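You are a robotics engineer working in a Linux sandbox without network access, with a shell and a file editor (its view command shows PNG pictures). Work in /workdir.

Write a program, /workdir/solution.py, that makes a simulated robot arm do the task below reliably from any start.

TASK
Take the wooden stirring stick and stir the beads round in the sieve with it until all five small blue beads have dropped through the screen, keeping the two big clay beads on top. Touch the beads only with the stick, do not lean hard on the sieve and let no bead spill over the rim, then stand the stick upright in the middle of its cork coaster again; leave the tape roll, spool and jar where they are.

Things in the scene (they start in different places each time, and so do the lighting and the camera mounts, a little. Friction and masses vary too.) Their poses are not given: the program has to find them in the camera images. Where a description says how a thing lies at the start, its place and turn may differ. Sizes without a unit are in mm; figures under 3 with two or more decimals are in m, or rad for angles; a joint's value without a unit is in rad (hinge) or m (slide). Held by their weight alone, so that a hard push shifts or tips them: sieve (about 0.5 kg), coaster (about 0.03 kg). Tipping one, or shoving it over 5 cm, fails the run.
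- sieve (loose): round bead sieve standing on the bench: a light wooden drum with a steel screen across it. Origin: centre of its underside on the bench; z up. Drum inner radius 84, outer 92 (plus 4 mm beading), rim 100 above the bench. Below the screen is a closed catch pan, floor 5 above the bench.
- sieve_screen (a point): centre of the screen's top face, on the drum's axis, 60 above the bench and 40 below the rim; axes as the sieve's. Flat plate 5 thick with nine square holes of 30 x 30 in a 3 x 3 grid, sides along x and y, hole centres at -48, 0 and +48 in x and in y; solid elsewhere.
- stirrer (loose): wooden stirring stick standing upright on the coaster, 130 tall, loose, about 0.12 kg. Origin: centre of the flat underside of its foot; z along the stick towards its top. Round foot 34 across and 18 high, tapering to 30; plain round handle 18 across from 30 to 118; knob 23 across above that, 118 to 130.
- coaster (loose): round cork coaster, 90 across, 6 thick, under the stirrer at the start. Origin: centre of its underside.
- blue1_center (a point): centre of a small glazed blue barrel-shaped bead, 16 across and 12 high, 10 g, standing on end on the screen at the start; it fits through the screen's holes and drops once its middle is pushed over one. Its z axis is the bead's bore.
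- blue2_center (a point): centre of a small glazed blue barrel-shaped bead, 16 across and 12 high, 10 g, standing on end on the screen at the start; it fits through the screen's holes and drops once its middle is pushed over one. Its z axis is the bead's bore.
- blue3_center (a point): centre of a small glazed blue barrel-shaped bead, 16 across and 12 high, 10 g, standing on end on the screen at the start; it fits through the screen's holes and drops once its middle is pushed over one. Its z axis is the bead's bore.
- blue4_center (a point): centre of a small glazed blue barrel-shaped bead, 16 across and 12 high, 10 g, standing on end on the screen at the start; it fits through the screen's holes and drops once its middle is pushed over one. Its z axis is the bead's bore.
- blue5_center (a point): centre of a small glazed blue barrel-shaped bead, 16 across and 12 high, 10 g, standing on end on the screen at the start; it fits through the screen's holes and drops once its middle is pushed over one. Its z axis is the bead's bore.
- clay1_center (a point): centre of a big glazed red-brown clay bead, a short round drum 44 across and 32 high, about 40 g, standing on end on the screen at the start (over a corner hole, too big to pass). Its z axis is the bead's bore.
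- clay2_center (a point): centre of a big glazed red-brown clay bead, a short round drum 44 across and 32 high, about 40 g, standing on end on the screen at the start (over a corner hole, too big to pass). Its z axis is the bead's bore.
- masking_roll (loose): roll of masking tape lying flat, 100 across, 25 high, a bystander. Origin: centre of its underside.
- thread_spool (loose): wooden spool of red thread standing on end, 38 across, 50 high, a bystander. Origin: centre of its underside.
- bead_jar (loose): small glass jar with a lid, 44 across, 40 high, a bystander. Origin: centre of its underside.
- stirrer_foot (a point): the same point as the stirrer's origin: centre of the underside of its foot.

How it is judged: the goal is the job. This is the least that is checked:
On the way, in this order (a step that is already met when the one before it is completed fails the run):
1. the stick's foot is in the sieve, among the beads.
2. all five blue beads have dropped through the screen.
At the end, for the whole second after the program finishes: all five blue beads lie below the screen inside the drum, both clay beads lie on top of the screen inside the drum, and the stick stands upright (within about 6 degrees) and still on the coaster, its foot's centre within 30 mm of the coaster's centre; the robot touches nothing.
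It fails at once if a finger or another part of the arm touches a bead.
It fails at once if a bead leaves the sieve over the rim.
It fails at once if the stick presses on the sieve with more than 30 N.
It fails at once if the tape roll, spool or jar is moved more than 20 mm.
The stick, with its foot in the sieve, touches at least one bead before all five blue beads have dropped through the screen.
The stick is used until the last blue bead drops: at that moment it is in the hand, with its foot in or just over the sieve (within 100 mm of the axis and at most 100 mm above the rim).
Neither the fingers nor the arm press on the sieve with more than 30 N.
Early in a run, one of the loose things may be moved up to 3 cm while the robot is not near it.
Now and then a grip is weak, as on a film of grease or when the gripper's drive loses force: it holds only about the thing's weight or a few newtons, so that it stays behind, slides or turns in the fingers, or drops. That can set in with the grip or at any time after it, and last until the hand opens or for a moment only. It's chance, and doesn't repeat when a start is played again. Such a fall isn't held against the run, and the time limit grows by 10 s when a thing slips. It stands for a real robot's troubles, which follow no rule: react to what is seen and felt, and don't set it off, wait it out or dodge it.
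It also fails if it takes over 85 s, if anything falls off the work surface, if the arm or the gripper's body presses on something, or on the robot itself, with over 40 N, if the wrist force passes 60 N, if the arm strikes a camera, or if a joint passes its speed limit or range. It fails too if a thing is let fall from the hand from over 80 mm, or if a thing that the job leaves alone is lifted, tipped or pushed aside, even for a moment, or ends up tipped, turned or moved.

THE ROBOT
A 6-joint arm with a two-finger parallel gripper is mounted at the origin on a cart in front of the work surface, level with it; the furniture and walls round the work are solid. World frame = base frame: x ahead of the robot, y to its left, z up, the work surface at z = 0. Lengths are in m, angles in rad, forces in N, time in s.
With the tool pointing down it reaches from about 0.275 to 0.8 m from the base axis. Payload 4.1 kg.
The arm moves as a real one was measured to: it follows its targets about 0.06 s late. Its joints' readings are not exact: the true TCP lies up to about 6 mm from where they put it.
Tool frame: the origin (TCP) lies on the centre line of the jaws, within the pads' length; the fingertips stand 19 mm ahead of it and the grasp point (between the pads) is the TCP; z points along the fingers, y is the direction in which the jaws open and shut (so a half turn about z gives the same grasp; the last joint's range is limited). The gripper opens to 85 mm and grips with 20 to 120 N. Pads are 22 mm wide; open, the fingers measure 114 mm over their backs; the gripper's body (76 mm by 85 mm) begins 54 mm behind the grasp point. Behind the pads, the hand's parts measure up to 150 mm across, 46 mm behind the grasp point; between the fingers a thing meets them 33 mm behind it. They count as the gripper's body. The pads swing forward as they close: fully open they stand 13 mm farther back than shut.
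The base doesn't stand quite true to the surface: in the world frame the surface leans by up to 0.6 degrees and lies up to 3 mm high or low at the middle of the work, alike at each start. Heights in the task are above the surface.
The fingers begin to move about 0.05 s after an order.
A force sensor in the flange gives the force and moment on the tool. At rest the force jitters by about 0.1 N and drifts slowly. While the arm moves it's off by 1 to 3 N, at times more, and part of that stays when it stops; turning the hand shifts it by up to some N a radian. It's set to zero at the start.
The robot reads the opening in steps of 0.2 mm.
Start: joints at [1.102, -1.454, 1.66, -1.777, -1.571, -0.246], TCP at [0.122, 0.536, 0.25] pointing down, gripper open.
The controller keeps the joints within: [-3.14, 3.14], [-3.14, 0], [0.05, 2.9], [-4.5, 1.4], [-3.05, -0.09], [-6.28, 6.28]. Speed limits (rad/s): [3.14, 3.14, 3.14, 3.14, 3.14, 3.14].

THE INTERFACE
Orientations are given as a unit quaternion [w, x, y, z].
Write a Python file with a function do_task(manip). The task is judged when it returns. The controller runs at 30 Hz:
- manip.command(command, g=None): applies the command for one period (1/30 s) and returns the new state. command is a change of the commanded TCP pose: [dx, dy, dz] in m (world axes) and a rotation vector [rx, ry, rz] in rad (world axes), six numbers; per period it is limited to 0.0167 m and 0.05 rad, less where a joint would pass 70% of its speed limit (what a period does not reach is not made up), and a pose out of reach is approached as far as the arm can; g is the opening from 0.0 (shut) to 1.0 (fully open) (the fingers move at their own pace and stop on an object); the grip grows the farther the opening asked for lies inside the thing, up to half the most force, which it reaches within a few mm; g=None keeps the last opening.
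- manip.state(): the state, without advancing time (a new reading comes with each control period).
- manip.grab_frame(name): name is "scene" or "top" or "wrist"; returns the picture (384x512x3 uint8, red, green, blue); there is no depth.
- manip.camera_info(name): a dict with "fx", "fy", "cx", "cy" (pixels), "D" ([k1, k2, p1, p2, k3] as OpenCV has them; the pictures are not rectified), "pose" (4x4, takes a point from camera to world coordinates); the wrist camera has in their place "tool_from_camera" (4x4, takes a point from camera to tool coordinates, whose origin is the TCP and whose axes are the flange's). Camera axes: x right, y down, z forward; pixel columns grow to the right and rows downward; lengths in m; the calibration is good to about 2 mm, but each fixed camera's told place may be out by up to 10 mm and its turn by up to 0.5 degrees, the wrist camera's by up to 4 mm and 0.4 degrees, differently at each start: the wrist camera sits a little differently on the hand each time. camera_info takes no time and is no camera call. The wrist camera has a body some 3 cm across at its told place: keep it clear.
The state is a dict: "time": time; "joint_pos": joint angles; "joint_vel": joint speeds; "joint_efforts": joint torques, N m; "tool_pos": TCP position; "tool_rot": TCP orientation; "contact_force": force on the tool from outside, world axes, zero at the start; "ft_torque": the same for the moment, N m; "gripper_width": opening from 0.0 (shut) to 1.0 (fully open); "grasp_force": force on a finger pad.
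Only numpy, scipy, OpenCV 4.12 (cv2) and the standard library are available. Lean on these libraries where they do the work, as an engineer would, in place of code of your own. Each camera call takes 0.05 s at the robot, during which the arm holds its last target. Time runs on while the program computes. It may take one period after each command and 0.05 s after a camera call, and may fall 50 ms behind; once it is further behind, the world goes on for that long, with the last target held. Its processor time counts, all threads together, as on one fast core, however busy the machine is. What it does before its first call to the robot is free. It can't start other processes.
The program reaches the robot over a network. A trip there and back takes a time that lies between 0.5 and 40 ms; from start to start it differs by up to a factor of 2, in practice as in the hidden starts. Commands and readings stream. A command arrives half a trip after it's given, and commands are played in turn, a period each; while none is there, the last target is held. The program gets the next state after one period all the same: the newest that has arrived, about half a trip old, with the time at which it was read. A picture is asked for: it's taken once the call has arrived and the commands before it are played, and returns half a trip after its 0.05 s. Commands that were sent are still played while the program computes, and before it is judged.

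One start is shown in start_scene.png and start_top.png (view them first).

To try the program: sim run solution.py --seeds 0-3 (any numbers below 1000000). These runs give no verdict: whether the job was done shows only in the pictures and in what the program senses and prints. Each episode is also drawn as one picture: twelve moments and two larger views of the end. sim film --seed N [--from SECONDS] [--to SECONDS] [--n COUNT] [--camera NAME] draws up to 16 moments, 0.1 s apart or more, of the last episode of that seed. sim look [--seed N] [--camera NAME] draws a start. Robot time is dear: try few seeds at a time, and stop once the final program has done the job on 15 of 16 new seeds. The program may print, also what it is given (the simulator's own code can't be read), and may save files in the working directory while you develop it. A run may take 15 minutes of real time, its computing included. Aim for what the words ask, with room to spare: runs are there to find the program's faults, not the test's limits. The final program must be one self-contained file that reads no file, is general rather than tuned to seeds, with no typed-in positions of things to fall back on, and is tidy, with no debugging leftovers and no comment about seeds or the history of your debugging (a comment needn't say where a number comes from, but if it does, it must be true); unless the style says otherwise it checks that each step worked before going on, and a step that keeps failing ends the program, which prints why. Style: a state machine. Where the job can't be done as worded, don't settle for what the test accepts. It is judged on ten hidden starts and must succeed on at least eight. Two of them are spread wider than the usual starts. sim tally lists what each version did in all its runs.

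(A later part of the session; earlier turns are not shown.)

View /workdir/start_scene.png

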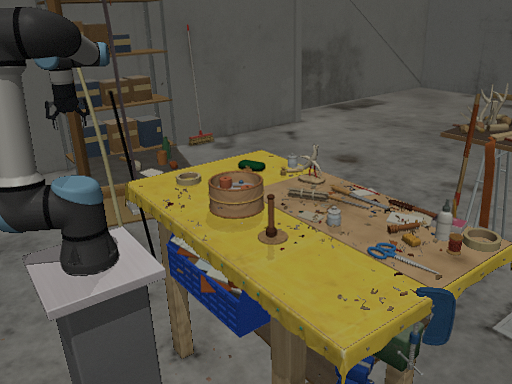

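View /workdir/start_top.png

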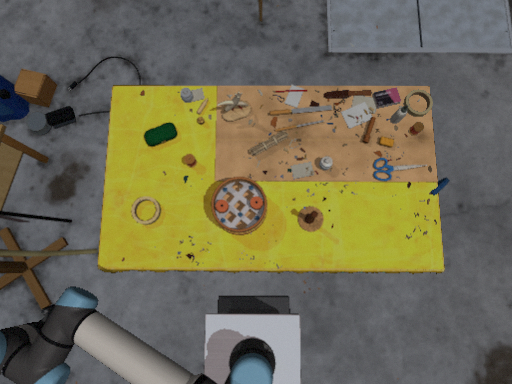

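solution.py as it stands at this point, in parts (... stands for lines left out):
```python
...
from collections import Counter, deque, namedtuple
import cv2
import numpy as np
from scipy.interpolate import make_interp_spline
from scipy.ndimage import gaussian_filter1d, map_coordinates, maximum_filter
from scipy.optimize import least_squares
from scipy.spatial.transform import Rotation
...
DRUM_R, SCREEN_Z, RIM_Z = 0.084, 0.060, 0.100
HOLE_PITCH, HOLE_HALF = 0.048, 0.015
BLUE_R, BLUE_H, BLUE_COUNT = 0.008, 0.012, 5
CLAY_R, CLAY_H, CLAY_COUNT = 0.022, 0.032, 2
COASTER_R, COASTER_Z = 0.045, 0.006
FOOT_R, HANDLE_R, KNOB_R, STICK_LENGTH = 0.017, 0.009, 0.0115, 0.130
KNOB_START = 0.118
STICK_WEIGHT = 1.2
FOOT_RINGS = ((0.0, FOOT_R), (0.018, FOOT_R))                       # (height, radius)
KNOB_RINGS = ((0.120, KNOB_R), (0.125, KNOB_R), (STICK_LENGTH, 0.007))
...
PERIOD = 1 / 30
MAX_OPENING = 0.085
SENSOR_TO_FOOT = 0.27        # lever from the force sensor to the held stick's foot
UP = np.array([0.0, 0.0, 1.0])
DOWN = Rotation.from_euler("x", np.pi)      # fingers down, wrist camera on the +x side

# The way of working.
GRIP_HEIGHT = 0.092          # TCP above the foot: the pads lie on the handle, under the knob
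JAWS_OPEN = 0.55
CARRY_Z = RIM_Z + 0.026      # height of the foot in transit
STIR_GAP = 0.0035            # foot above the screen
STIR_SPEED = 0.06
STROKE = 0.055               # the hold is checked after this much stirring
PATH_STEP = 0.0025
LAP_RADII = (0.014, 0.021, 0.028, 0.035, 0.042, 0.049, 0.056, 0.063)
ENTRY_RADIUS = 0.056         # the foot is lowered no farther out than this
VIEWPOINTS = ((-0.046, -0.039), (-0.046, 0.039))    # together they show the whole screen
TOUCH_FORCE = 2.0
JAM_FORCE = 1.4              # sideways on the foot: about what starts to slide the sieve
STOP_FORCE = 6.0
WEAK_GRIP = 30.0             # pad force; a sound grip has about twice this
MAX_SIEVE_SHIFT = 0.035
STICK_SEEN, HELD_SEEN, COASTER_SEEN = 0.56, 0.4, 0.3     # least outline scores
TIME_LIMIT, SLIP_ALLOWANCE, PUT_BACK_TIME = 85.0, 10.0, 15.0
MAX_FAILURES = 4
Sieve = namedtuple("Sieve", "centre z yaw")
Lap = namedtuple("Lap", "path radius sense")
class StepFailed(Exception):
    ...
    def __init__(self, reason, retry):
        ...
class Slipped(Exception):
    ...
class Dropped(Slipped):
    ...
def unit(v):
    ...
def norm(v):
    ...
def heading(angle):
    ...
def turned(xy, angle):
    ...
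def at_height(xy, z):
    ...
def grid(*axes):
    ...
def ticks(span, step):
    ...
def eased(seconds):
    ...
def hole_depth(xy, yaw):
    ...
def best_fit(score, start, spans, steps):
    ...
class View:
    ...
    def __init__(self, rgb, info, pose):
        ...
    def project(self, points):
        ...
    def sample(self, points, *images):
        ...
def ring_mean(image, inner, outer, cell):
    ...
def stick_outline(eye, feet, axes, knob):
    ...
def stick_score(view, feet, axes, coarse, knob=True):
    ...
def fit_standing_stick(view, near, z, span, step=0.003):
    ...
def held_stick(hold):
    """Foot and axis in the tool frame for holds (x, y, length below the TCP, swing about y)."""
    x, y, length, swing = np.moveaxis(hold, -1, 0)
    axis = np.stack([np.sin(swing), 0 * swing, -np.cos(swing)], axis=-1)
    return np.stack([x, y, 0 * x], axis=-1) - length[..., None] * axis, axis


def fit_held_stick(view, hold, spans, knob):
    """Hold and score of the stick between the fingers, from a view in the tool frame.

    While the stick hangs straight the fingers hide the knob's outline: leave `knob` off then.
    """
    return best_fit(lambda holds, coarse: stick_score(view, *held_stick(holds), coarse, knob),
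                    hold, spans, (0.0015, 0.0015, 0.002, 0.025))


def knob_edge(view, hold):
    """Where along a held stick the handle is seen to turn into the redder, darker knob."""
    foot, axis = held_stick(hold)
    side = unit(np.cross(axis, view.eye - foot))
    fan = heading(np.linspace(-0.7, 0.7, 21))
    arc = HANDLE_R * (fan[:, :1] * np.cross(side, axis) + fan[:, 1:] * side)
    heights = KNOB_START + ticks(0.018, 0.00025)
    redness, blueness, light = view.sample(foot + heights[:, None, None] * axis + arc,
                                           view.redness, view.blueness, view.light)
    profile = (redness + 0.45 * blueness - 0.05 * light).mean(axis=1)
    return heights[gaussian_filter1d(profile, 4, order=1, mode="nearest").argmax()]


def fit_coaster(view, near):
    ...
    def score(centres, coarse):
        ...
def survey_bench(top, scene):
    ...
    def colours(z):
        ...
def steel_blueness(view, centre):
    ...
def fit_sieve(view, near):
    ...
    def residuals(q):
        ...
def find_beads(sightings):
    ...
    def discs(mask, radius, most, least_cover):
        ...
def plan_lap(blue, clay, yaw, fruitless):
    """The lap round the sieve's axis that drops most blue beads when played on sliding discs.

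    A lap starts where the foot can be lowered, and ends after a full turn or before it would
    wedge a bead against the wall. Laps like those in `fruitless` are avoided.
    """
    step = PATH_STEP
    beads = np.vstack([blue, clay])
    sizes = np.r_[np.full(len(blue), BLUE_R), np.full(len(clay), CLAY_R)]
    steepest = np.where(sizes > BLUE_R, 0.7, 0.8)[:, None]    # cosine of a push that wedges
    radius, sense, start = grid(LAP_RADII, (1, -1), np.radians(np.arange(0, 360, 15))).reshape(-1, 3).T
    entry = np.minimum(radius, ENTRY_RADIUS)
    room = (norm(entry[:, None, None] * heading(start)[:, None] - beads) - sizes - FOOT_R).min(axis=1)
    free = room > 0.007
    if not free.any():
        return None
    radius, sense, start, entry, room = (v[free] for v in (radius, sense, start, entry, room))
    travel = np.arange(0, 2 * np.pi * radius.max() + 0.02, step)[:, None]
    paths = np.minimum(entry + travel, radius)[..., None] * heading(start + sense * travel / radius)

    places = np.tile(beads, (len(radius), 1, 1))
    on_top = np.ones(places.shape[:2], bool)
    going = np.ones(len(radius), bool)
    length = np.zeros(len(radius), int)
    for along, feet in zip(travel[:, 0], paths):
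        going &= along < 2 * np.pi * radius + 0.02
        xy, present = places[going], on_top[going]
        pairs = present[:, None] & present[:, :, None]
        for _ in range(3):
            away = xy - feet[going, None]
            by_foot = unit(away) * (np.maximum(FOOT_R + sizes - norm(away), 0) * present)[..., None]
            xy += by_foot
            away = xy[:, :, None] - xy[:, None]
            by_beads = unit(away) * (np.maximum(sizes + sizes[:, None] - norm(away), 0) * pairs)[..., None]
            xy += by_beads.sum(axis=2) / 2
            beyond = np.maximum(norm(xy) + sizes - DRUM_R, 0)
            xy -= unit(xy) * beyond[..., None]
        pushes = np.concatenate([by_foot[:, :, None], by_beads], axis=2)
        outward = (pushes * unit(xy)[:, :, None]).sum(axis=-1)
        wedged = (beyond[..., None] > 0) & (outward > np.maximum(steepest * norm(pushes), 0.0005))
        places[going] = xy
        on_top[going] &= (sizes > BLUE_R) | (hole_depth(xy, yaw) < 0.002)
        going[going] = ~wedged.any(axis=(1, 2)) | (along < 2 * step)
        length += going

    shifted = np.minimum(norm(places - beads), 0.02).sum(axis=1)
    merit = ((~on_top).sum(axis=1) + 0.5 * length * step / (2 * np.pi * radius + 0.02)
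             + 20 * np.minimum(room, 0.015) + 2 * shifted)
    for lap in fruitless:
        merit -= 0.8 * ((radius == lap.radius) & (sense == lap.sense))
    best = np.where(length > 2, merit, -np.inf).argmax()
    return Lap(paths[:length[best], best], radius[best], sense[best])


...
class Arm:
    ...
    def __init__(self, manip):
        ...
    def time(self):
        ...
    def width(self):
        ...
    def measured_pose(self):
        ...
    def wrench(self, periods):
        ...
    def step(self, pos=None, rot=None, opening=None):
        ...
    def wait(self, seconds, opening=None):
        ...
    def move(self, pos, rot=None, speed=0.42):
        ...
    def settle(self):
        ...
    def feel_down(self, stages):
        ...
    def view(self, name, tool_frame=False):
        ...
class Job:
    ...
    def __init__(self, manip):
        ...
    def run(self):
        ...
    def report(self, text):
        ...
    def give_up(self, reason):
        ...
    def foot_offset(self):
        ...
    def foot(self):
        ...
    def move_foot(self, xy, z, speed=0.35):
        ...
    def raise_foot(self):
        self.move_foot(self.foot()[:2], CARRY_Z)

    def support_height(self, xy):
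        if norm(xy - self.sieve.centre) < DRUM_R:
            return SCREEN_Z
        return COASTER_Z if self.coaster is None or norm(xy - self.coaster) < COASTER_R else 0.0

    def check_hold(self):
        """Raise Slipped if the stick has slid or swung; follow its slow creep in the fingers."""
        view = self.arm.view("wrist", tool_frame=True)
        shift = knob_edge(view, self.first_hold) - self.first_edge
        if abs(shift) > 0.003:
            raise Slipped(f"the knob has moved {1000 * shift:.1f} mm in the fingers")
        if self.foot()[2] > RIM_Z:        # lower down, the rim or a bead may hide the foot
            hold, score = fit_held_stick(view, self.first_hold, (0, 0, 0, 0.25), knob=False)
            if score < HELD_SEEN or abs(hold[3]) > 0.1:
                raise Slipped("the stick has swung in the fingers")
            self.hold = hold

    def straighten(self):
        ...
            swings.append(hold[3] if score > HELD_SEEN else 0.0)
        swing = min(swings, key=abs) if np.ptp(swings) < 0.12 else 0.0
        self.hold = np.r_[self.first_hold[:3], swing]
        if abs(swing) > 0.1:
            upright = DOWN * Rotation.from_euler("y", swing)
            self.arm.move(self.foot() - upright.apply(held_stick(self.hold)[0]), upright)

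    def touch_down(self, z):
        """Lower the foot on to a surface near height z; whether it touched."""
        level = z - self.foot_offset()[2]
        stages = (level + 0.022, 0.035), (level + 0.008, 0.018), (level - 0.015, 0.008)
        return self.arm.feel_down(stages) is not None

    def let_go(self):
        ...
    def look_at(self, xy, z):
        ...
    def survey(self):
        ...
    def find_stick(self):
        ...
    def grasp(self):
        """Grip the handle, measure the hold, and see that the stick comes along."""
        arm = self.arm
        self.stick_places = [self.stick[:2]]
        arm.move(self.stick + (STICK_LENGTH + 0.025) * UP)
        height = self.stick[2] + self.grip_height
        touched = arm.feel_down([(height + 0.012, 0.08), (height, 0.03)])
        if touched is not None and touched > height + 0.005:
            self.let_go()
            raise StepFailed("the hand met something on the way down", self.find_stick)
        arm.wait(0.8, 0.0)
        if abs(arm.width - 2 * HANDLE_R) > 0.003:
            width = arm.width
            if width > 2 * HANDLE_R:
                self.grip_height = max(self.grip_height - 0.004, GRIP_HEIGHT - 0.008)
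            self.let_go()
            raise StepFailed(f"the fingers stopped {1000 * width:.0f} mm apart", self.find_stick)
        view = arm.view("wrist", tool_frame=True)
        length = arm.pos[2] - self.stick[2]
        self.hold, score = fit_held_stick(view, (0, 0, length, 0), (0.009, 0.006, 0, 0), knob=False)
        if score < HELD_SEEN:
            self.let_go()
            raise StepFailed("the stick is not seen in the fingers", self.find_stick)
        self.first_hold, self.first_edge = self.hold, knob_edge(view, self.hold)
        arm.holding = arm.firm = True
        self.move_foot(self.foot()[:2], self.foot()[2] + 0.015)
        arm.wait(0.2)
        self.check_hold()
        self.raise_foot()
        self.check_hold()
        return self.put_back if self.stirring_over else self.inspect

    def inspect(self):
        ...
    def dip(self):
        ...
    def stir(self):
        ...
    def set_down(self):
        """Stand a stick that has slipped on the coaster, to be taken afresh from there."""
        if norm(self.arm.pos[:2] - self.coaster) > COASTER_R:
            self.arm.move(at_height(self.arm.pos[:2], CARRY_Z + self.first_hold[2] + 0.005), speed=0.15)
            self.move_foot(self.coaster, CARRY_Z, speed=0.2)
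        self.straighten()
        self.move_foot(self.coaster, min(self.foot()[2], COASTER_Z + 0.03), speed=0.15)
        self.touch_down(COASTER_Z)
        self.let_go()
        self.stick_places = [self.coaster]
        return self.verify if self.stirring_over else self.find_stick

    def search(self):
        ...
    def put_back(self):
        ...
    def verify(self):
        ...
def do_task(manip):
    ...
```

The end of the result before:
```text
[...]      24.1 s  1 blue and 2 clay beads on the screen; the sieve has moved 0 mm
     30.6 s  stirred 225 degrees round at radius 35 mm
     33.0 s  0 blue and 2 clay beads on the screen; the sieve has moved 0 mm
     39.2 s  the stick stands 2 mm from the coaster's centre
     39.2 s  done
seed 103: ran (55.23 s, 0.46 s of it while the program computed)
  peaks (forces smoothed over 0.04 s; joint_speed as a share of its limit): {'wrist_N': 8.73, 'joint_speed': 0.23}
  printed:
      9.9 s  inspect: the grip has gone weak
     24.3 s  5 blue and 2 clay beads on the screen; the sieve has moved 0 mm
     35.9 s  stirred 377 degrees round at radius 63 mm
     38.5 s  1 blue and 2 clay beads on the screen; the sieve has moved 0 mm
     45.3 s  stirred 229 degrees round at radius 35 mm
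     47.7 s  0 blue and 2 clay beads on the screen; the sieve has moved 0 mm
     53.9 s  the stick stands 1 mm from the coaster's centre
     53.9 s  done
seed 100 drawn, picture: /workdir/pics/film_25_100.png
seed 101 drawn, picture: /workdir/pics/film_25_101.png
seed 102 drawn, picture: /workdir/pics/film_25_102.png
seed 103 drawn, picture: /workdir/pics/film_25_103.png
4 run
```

```bash
cd /workdir; cat > inj2.txt <<'E'

class J2(Job):
    n=0
    def inspect(s):
        m=s.arm.manip; s.n+=1
        if s.n>len(ANG): return None
        a=ANG[s.n-1]; print("inject askew",a)
        for _ in range(8): m.command(np.zeros(6),.222)
        for _ in range(30): m.command([0,0,0,0,a/30,0])
        for _ in range(20): m.command(np.zeros(6))
        for _ in range(10): m.command(np.zeros(6),0.)
        for _ in range(30): m.command([0,0,0,0,-a/30,0])
        s.arm.settle(); s.check_hold(); print("NOT DETECTED"); return None
    def straighten(s):
        Job.straighten(s); print("hold",s.hold.round(3))
    def raise_foot(s):
        if not hasattr(s,"dropped"):
            s.dropped=1; print("inject drop"); m=s.arm.manip
            for _ in range(10): m.command(np.zeros(6),.45)
            for _ in range(15): m.command([0,0,.004,0,0,0]); s.arm.pos=s.arm.pos+[0,0,.004]
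            for _ in range(15): m.command(np.zeros(6),0.)
        Job.raise_foot(s)
ANG=[.4,-.4]
def do_task(m): J2(m).run()
E
cat solution.py inj2.txt > dev_g.py; sim run dev_g.py --seeds 43
```

```text
seed 43: ran (56.81 s, 0.07 s of it while the program computed)
  peaks (forces smoothed over 0.04 s; joint_speed as a share of its limit): {'wrist_N': 6.08, 'joint_speed': 0.47}
  printed:
    inject drop
      9.5 s  grasp: the hand is empty
     14.8 s  grasp: the grip has gone weak
    hold [-0.002  0.002  0.092  0.025]
    inject askew 0.4
     27.7 s  inspect: the knob has moved -3.3 mm in the fingers
    hold [-0.001  0.002  0.092 -0.431]
     37.3 s  grasp: the grip has gone weak
    hold [0.    0.001 0.092 0.012]
    inject askew -0.4
     48.2 s  inspect: the knob has moved -3.5 mm in the fingers
    hold [0.    0.001 0.092 0.   ]
     54.3 s  find_stick: the stick is not seen standing; it may have fallen over
     54.7 s  find_stick: the stick is not seen standing; it may have fallen over
     55.1 s  find_stick: the stick is not seen standing; it may have fallen over
     55.5 s  find_stick: the stick is not seen standing; it may have fallen over
     55.5 s  stopped: find_stick keeps failing: the stick is not seen standing; it may have fallen over
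seed 43 drawn, picture: /workdir/pics/film_26_43.png
1 run
```

```bash
cd /workdir; cat > inj3.txt <<'E'

class J3(Job):
    def inspect(s):
        m=s.arm.manip; out=[]; s.arm.firm=False
        for a in (-.15,-.3,-.45,-.65,.2,.6):
            for _ in range(6): m.command(np.zeros(6),.222)
            for _ in range(25): m.command([0,0,0,0,a/25,0])
            for _ in range(20): m.command(np.zeros(6))
            for _ in range(6): m.command(np.zeros(6),0.)
            for _ in range(20): m.command([0,0,0,0,-a/20,0])
            s.arm.settle(); out.append((a,m.grab_frame("wrist"),m.camera_info("wrist"),s.first_hold,s.first_edge,m.state()))
        _p.dump(out,open("d/swing.pkl","wb"))
def do_task(m): J3(m).run()
E
cat solution.py rec.txt inj3.txt > dev_h.py; sim run dev_h.py --seeds 44
cat > t12.py <<'E'
from solution import *
import pickle
ims=[]
for a,rgb,info,h0,e0,st in pickle.load(open('d/swing.pkl','rb')):
    v=View(rgb,info,info['tool_from_camera'])
    h,sc=fit_held_stick(v,h0,(0,0,.01,.9),True); h2,sc2=fit_held_stick(v,h0,(.009,0,.012,.9),True)
    print(a,h.round(4),round(sc,2),h2.round(4),round(sc2,2),'edge',knob_edge(v,h0)-e0,fit_held_stick(v,h0,(0,0,0,.25),False),st['gripper_width']*85)
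    im=cv2.resize(rgb[...,::-1],None,fx=2,fy=2,interpolation=cv2.INTER_CUBIC); im=(255*(im/255)**.6).astype(np.uint8)
    for hh,c in((h,(0,255,0)),(h2,(255,0,255))):
        F,A=held_stick(hh)
        for p in v.project(stick_outline(v.eye,F[None],A,True)[0][0]): cv2.circle(im,tuple(np.int32(p*2)),1,c,-1)
    ims.append(im[150:,470:730])
cv2.imwrite('m.png',np.hstack(ims))
E
python3 t12.py
```

View /workdir/m.png

```text
seed 44: ran (25.11 s, 0.07 s of it while the program computed)
  peaks (forces smoothed over 0.04 s; joint_speed as a share of its limit): {'wrist_N': 3.14, 'joint_speed': 0.49}
  printed:
     23.7 s  done
seed 44 drawn, picture: /workdir/pics/film_27_44.png
1 run
-0.15 [-0.0008 -0.0015  0.0917  0.15  ] 0.68 [-0.0041 -0.0015  0.0982  0.125 ] 0.84 edge -0.004250000000000004 (array([-0.00075   , -0.0015    ,  0.09166667,  0.16875   ]), 0.8053382635116577) 17.03483606557377
-0.3 [-0.0008 -0.0015  0.0947  0.0625] 0.48 [-0.0086 -0.0015  0.0962  0.3   ] 0.63 edge -0.005250000000000005 (array([-0.00075   , -0.0015    ,  0.09166667,  0.275     ]), 0.46685996651649475) 17.03483606557377
-0.45 [-0.0008 -0.0015  0.0962 -0.0188] 0.5 [-0.006  -0.0015  0.0957  0.2125] 0.56 edge -0.0050000000000000044 (array([-0.00075   , -0.0015    ,  0.09166667,  0.275     ]), 0.4091464579105377) 17.03483606557377
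-0.65 [-0.0008 -0.0015  0.0952 -0.025 ] 0.45 [-0.0082 -0.0015  0.0972  0.1938] 0.57 edge -0.0025000000000000022 (array([-0.00075   , -0.0015    ,  0.09166667,  0.275     ]), 0.4370069205760956) 16.872599531615926
0.2 [-0.0008 -0.0015  0.1027 -0.1938] 0.85 [ 0.0015 -0.0015  0.0992 -0.1688] 0.89 edge -0.0037500000000000033 (array([-0.00075   , -0.0015    ,  0.09166667, -0.225     ]), 0.8384876251220703) 17.197072599531616
0.6 [-8.000e-04 -1.500e-03  1.002e-01 -8.062e-01] 0.58 [ 0.0101 -0.0015  0.0987 -0.6625] 0.73 edge -0.0010000000000000009 (array([-0.00075   , -0.0015    ,  0.09166667, -0.2875    ]), 0.315883070230484) 17.03483606557377
```

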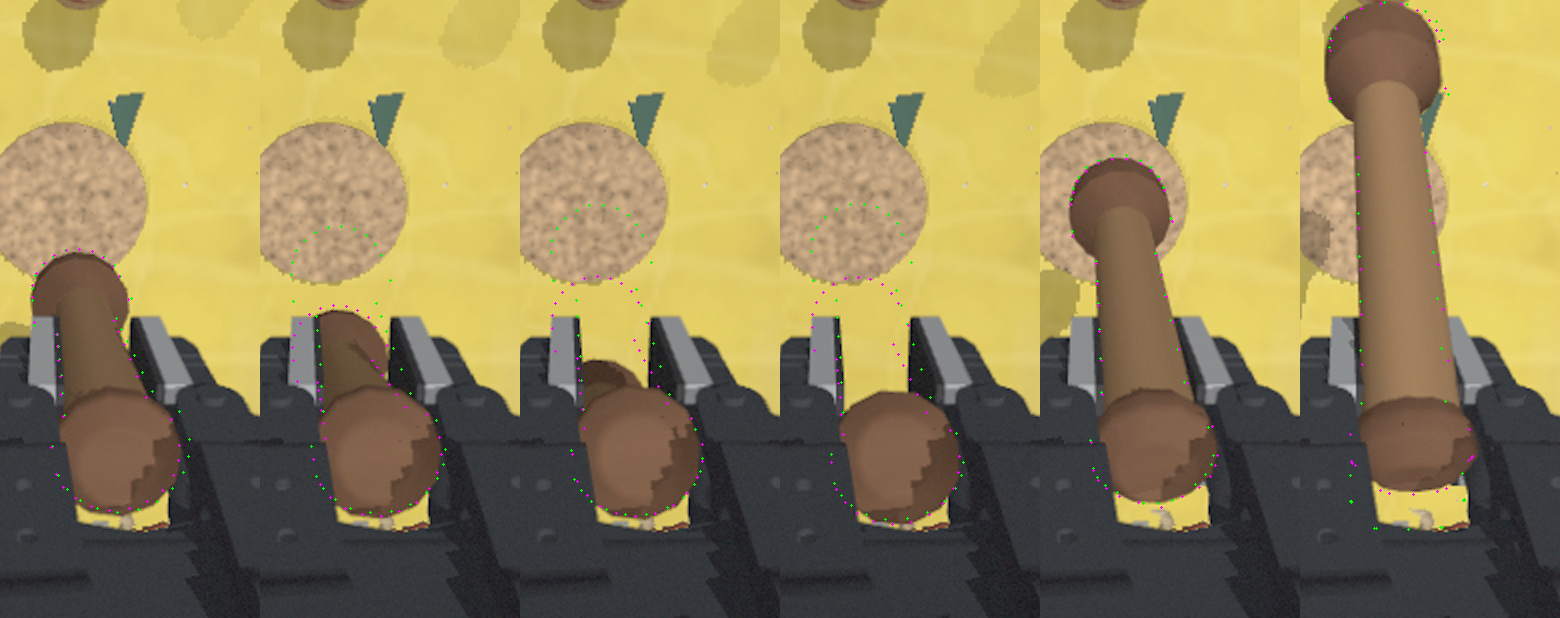

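```bash
cd /workdir; python3 - <<'E'
s=open('solution.py').read()
def rep(a,b):
    global s
    assert s.count(a)>=1,a
    s=s.replace(a,b)
def between(a,b,new):
    global s
    i=s.index(a); j=s.index(b,i); s=s[:i]+new+s[j:]
between("def fit_held_stick","def knob_edge",'''def fit_held_stick(view, hold, spans):
    """Hold and score of the stick, from a view in the tool frame. Fingers hide the knob's outline."""
    return best_fit(lambda holds, coarse: stick_score(view, *held_stick(holds), coarse, knob=False),
                    hold, spans, (0.0015, 0.0015, 0.002, 0.025))


''')
rep("(0.009, 0.006, 0, 0), knob=False)","(0.009, 0.006, 0, 0))")
between("    def check_hold","    def touch_down",'''    def hold_is_sound(self):
        """Whether the stick has neither slid nor swung. Follows its slow creep in the fingers."""
        view = self.arm.view("wrist", tool_frame=True)
        slide = knob_edge(view, self.first_hold) - self.first_edge
        hold, score = fit_held_stick(view, self.first_hold, (0, 0, 0, 0.25))
        sound = abs(slide) < 0.003 and abs(hold[3]) < 0.125 and score > HELD_SEEN
        if sound and self.foot()[2] > RIM_Z:     # lower down, the rim or a bead may hide the foot
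            self.hold = hold
        return sound

    def check_hold(self):
        if not self.hold_is_sound():
            raise Slipped("the stick has moved in the fingers")

''')
rep('''        self.straighten()
        self.move_foot(self.coaster, min(self.foot()[2], COASTER_Z + 0.03), speed=0.15)
''','''        self.move_foot(self.coaster, min(self.foot()[2], COASTER_Z + 0.03), speed=0.15)
        if not self.hold_is_sound():
            self.arm.wait(1.3, JAWS_SLACK)       # it hangs by its knob, and gravity rights it
            self.arm.wait(0.3, 0.0)
''')
rep("JAWS_OPEN = 0.55\n","JAWS_OPEN = 0.55\nJAWS_SLACK = (2 * HANDLE_R + 0.001) / MAX_OPENING\n")
rep('''            by_beads = unit(away) * (np.maximum(sizes + sizes[:, None] - norm(away), 0) * pairs)[..., None]
''','''            overlap = np.maximum(sizes + sizes[:, None] - norm(away), 0) * pairs
            by_beads = unit(away) * overlap[..., None]
''')
open('solution.py','w').write(s)
s=open('inj2.txt').read()
s=s[:s.index("    def straighten")]+"ANG=[-.5,.5]\ndef do_task(m): J2(m).run()\n"
open('inj2.txt','w').write(s)
E
cat > t13.py <<'E'
from solution import *
import pickle,glob
for f in sorted(glob.glob('d/r_*.pkl')):
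    S,L=pickle.load(open(f,'rb')); V=[View(s['rgb'],s['info'],s['info']['tool_from_camera']) for s in S if s['name']=='wrist' and s['st']['gripper_width']<.3]
    h0,_=fit_held_stick(V[0],(0,0,.092,0),(.009,.006,0,0)); r=[fit_held_stick(v,h0,(0,0,0,.25)) for v in V]
    print(f,max(abs(h[3]) for h,_ in r).round(3),round(min(s for _,s in r),2),np.ptp([knob_edge(v,h0) for v in V]).round(4))
E
python3 t13.py; cat solution.py inj2.txt > dev_g.py; sim run dev_g.py --seeds 43
```

```text
d/r_081075.pkl 0.012 0.83 0.0005
d/r_133581.pkl 0.019 0.81 0.0005
d/r_203646.pkl 0.038 0.56 0.0005
d/r_361008.pkl 0.012 0.78 0.0015
d/r_447533.pkl 0.075 0.64 0.0015
d/r_481781.pkl 0.012 0.71 0.0005
d/r_627980.pkl 0.081 0.7 0.0003
d/r_637773.pkl 0.031 0.85 0.002
d/r_672826.pkl 0.075 0.77 0.0005
d/r_956050.pkl 0.006 0.6 0.0008
seed 43: ran (38.03 s, 0.07 s of it while the program computed)
  peaks (forces smoothed over 0.04 s; joint_speed as a share of its limit): {'wrist_N': 5.73, 'joint_speed': 0.21}
  printed:
    inject askew -0.5
     12.5 s  inspect: the stick has moved in the fingers
    inject askew 0.5
     26.4 s  inspect: the stick has moved in the fingers
     36.7 s  done
seed 43 drawn, picture: /workdir/pics/film_28_43.png
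1 run
```

```bash
cd /workdir; md5sum solution.py; sim run solution.py --seeds 2000-2005
```

```text
287eb4c10792f5f4320d6a5b022e4e0a  solution.py
seed 2000: ran (10.47 s, 0.08 s of it while the program computed)
  peaks (forces smoothed over 0.04 s; joint_speed as a share of its limit): {'wrist_N': 0.64, 'joint_speed': 0.22}
  printed:
      5.0 s  find_stick: the stick is not seen standing; it may have fallen over
      8.1 s  find_stick: the stick is not seen standing; it may have fallen over
      8.6 s  find_stick: the stick is not seen standing; it may have fallen over
      9.2 s  find_stick: the stick is not seen standing; it may have fallen over
      9.2 s  stopped: find_stick keeps failing: the stick is not seen standing; it may have fallen over
seed 2001: ran (49.87 s, 0.58 s of it while the program computed)
  peaks (forces smoothed over 0.04 s; joint_speed as a share of its limit): {'wrist_N': 8.54, 'joint_speed': 0.22}
  printed:
      8.8 s  5 blue and 2 clay beads on the screen; the sieve has moved 0 mm
     18.1 s  stirred 328 degrees round at radius 49 mm, until a bead jammed
     20.6 s  2 blue and 2 clay beads on the screen; the sieve has moved 0 mm
     30.8 s  stirred 383 degrees round at radius 49 mm
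     33.2 s  1 blue and 2 clay beads on the screen; the sieve has moved 1 mm
     40.0 s  stirred 409 degrees round at radius 21 mm
     42.5 s  0 blue and 2 clay beads on the screen; the sieve has moved 1 mm
     48.5 s  the stick stands 1 mm from the coaster's centre
     48.5 s  done
seed 2002: ran (39.81 s, 0.6 s of it while the program computed)
  peaks (forces smoothed over 0.04 s; joint_speed as a share of its limit): {'wrist_N': 10.34, 'joint_speed': 0.22}
  printed:
      8.9 s  5 blue and 2 clay beads on the screen; the sieve has moved 0 mm
     20.7 s  stirred 377 degrees round at radius 63 mm
     23.0 s  1 blue and 2 clay beads on the screen; the sieve has moved 0 mm
     29.6 s  stirred 213 degrees round at radius 35 mm
     32.0 s  0 blue and 2 clay beads on the screen; the sieve has moved 0 mm
     38.5 s  the stick stands 2 mm from the coaster's centre
     38.5 s  done
seed 2003: ran (39.92 s, 0.39 s of it while the program computed)
  peaks (forces smoothed over 0.04 s; joint_speed as a share of its limit): {'wrist_N': 8.57, 'joint_speed': 0.22}
  printed:
      8.8 s  5 blue and 2 clay beads on the screen; the sieve has moved 0 mm
     20.7 s  stirred 377 degrees round at radius 63 mm
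     23.2 s  1 blue and 2 clay beads on the screen; the sieve has moved 0 mm
     29.5 s  stirred 213 degrees round at radius 35 mm
     32.1 s  0 blue and 2 clay beads on the screen; the sieve has moved 0 mm
     38.6 s  the stick stands 2 mm from the coaster's centre
     38.6 s  done
seed 2004: ran (43.04 s, 0.43 s of it while the program computed)
  peaks (forces smoothed over 0.04 s; joint_speed as a share of its limit): {'wrist_N': 9.18, 'joint_speed': 0.23}
  printed:
     11.1 s  5 blue and 2 clay beads on the screen; the sieve has moved 0 mm
     22.8 s  stirred 377 degrees round at radius 63 mm
     25.6 s  1 blue and 2 clay beads on the screen; the sieve has moved 0 mm
     32.2 s  stirred 217 degrees round at radius 35 mm
     34.7 s  0 blue and 2 clay beads on the screen; the sieve has moved 0 mm
     41.7 s  the stick stands 2 mm from the coaster's centre
     41.7 s  done
seed 2005: ran (39.16 s, 0.39 s of it while the program computed)
  peaks (forces smoothed over 0.04 s; joint_speed as a share of its limit): {'wrist_N': 6.48, 'joint_speed': 0.22}
  printed:
      8.6 s  5 blue and 2 clay beads on the screen; the sieve has moved 0 mm
     20.2 s  stirred 377 degrees round at radius 63 mm
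     22.9 s  1 blue and 2 clay beads on the screen; the sieve has moved 0 mm
     29.4 s  stirred 213 degrees round at radius 35 mm
     31.8 s  0 blue and 2 clay beads on the screen; the sieve has moved 0 mm
     37.8 s  the stick stands 2 mm from the coaster's centre
     37.8 s  done
seed 2000 drawn, picture: /workdir/pics/film_34_2000.png
seed 2001 drawn, picture: /workdir/pics/film_34_2001.png
seed 2002 drawn, picture: /workdir/pics/film_34_2002.png
seed 2003 drawn, picture: /workdir/pics/film_34_2003.png
seed 2004 drawn, picture: /workdir/pics/film_34_2004.png
seed 2005 drawn, picture: /workdir/pics/film_34_2005.png
6 run
```

View /workdir/pics/film_34_2000.png

```bash
cd /workdir; (cat solution.py rec.txt; echo "MAX_FAILURES=1") > dev.py; sim run dev.py --seeds 2000
```

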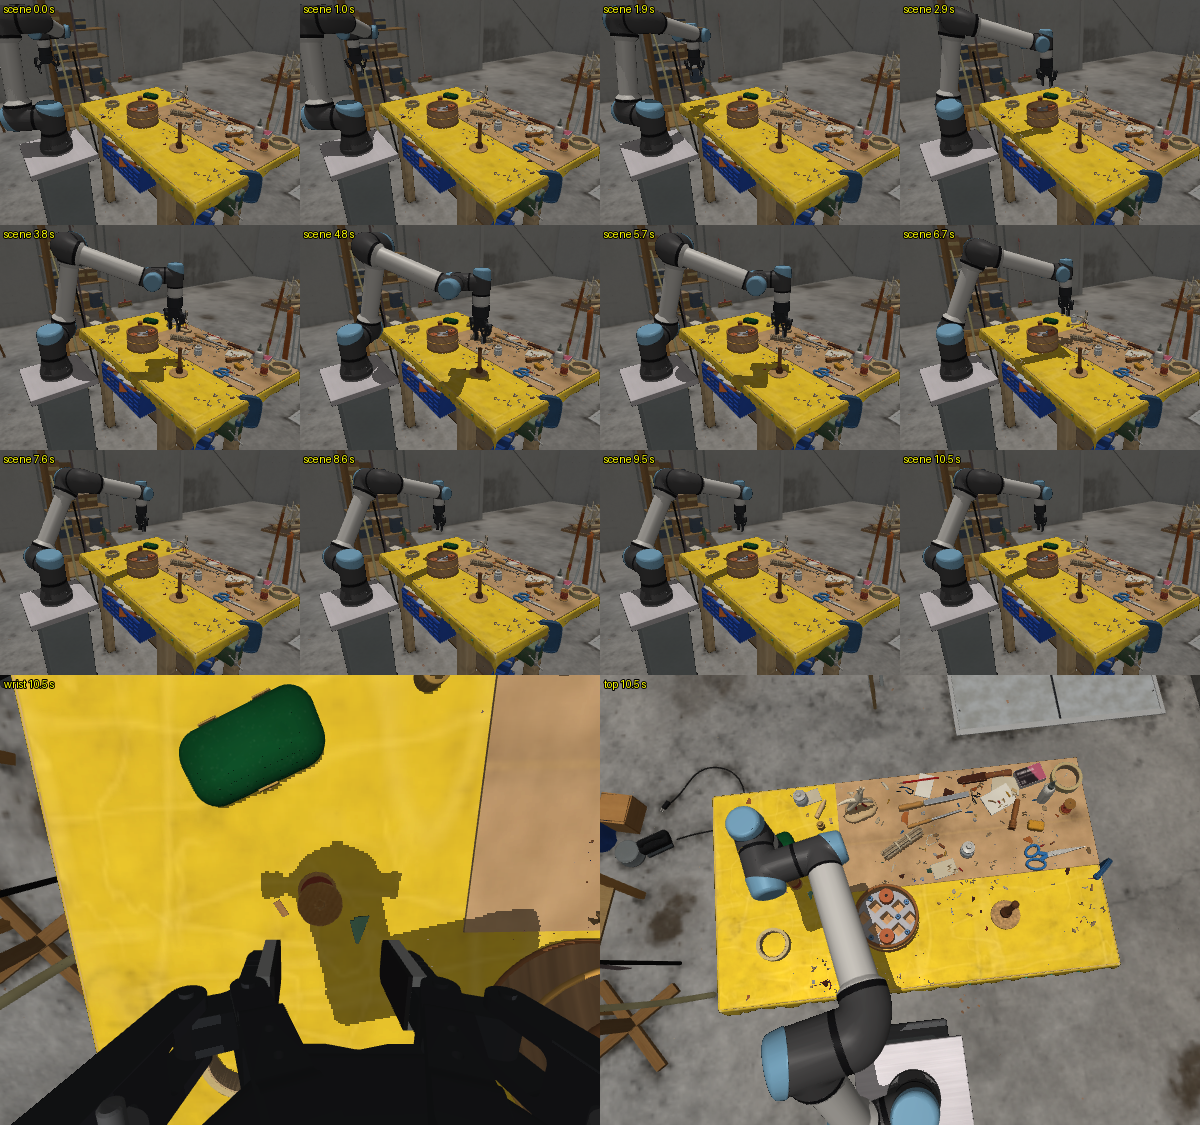

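```text
seed 2000: ran (6.3 s, 0.09 s of it while the program computed)
  peaks (forces smoothed over 0.04 s; joint_speed as a share of its limit): {'wrist_N': 0.38, 'joint_speed': 0.22}
  printed:
      5.0 s  find_stick: the stick is not seen standing; it may have fallen over
      5.0 s  stopped: find_stick keeps failing: the stick is not seen standing; it may have fallen over
    d/r_221306.pkl
seed 2000 drawn, picture: /workdir/pics/film_35_2000.png
1 run
```

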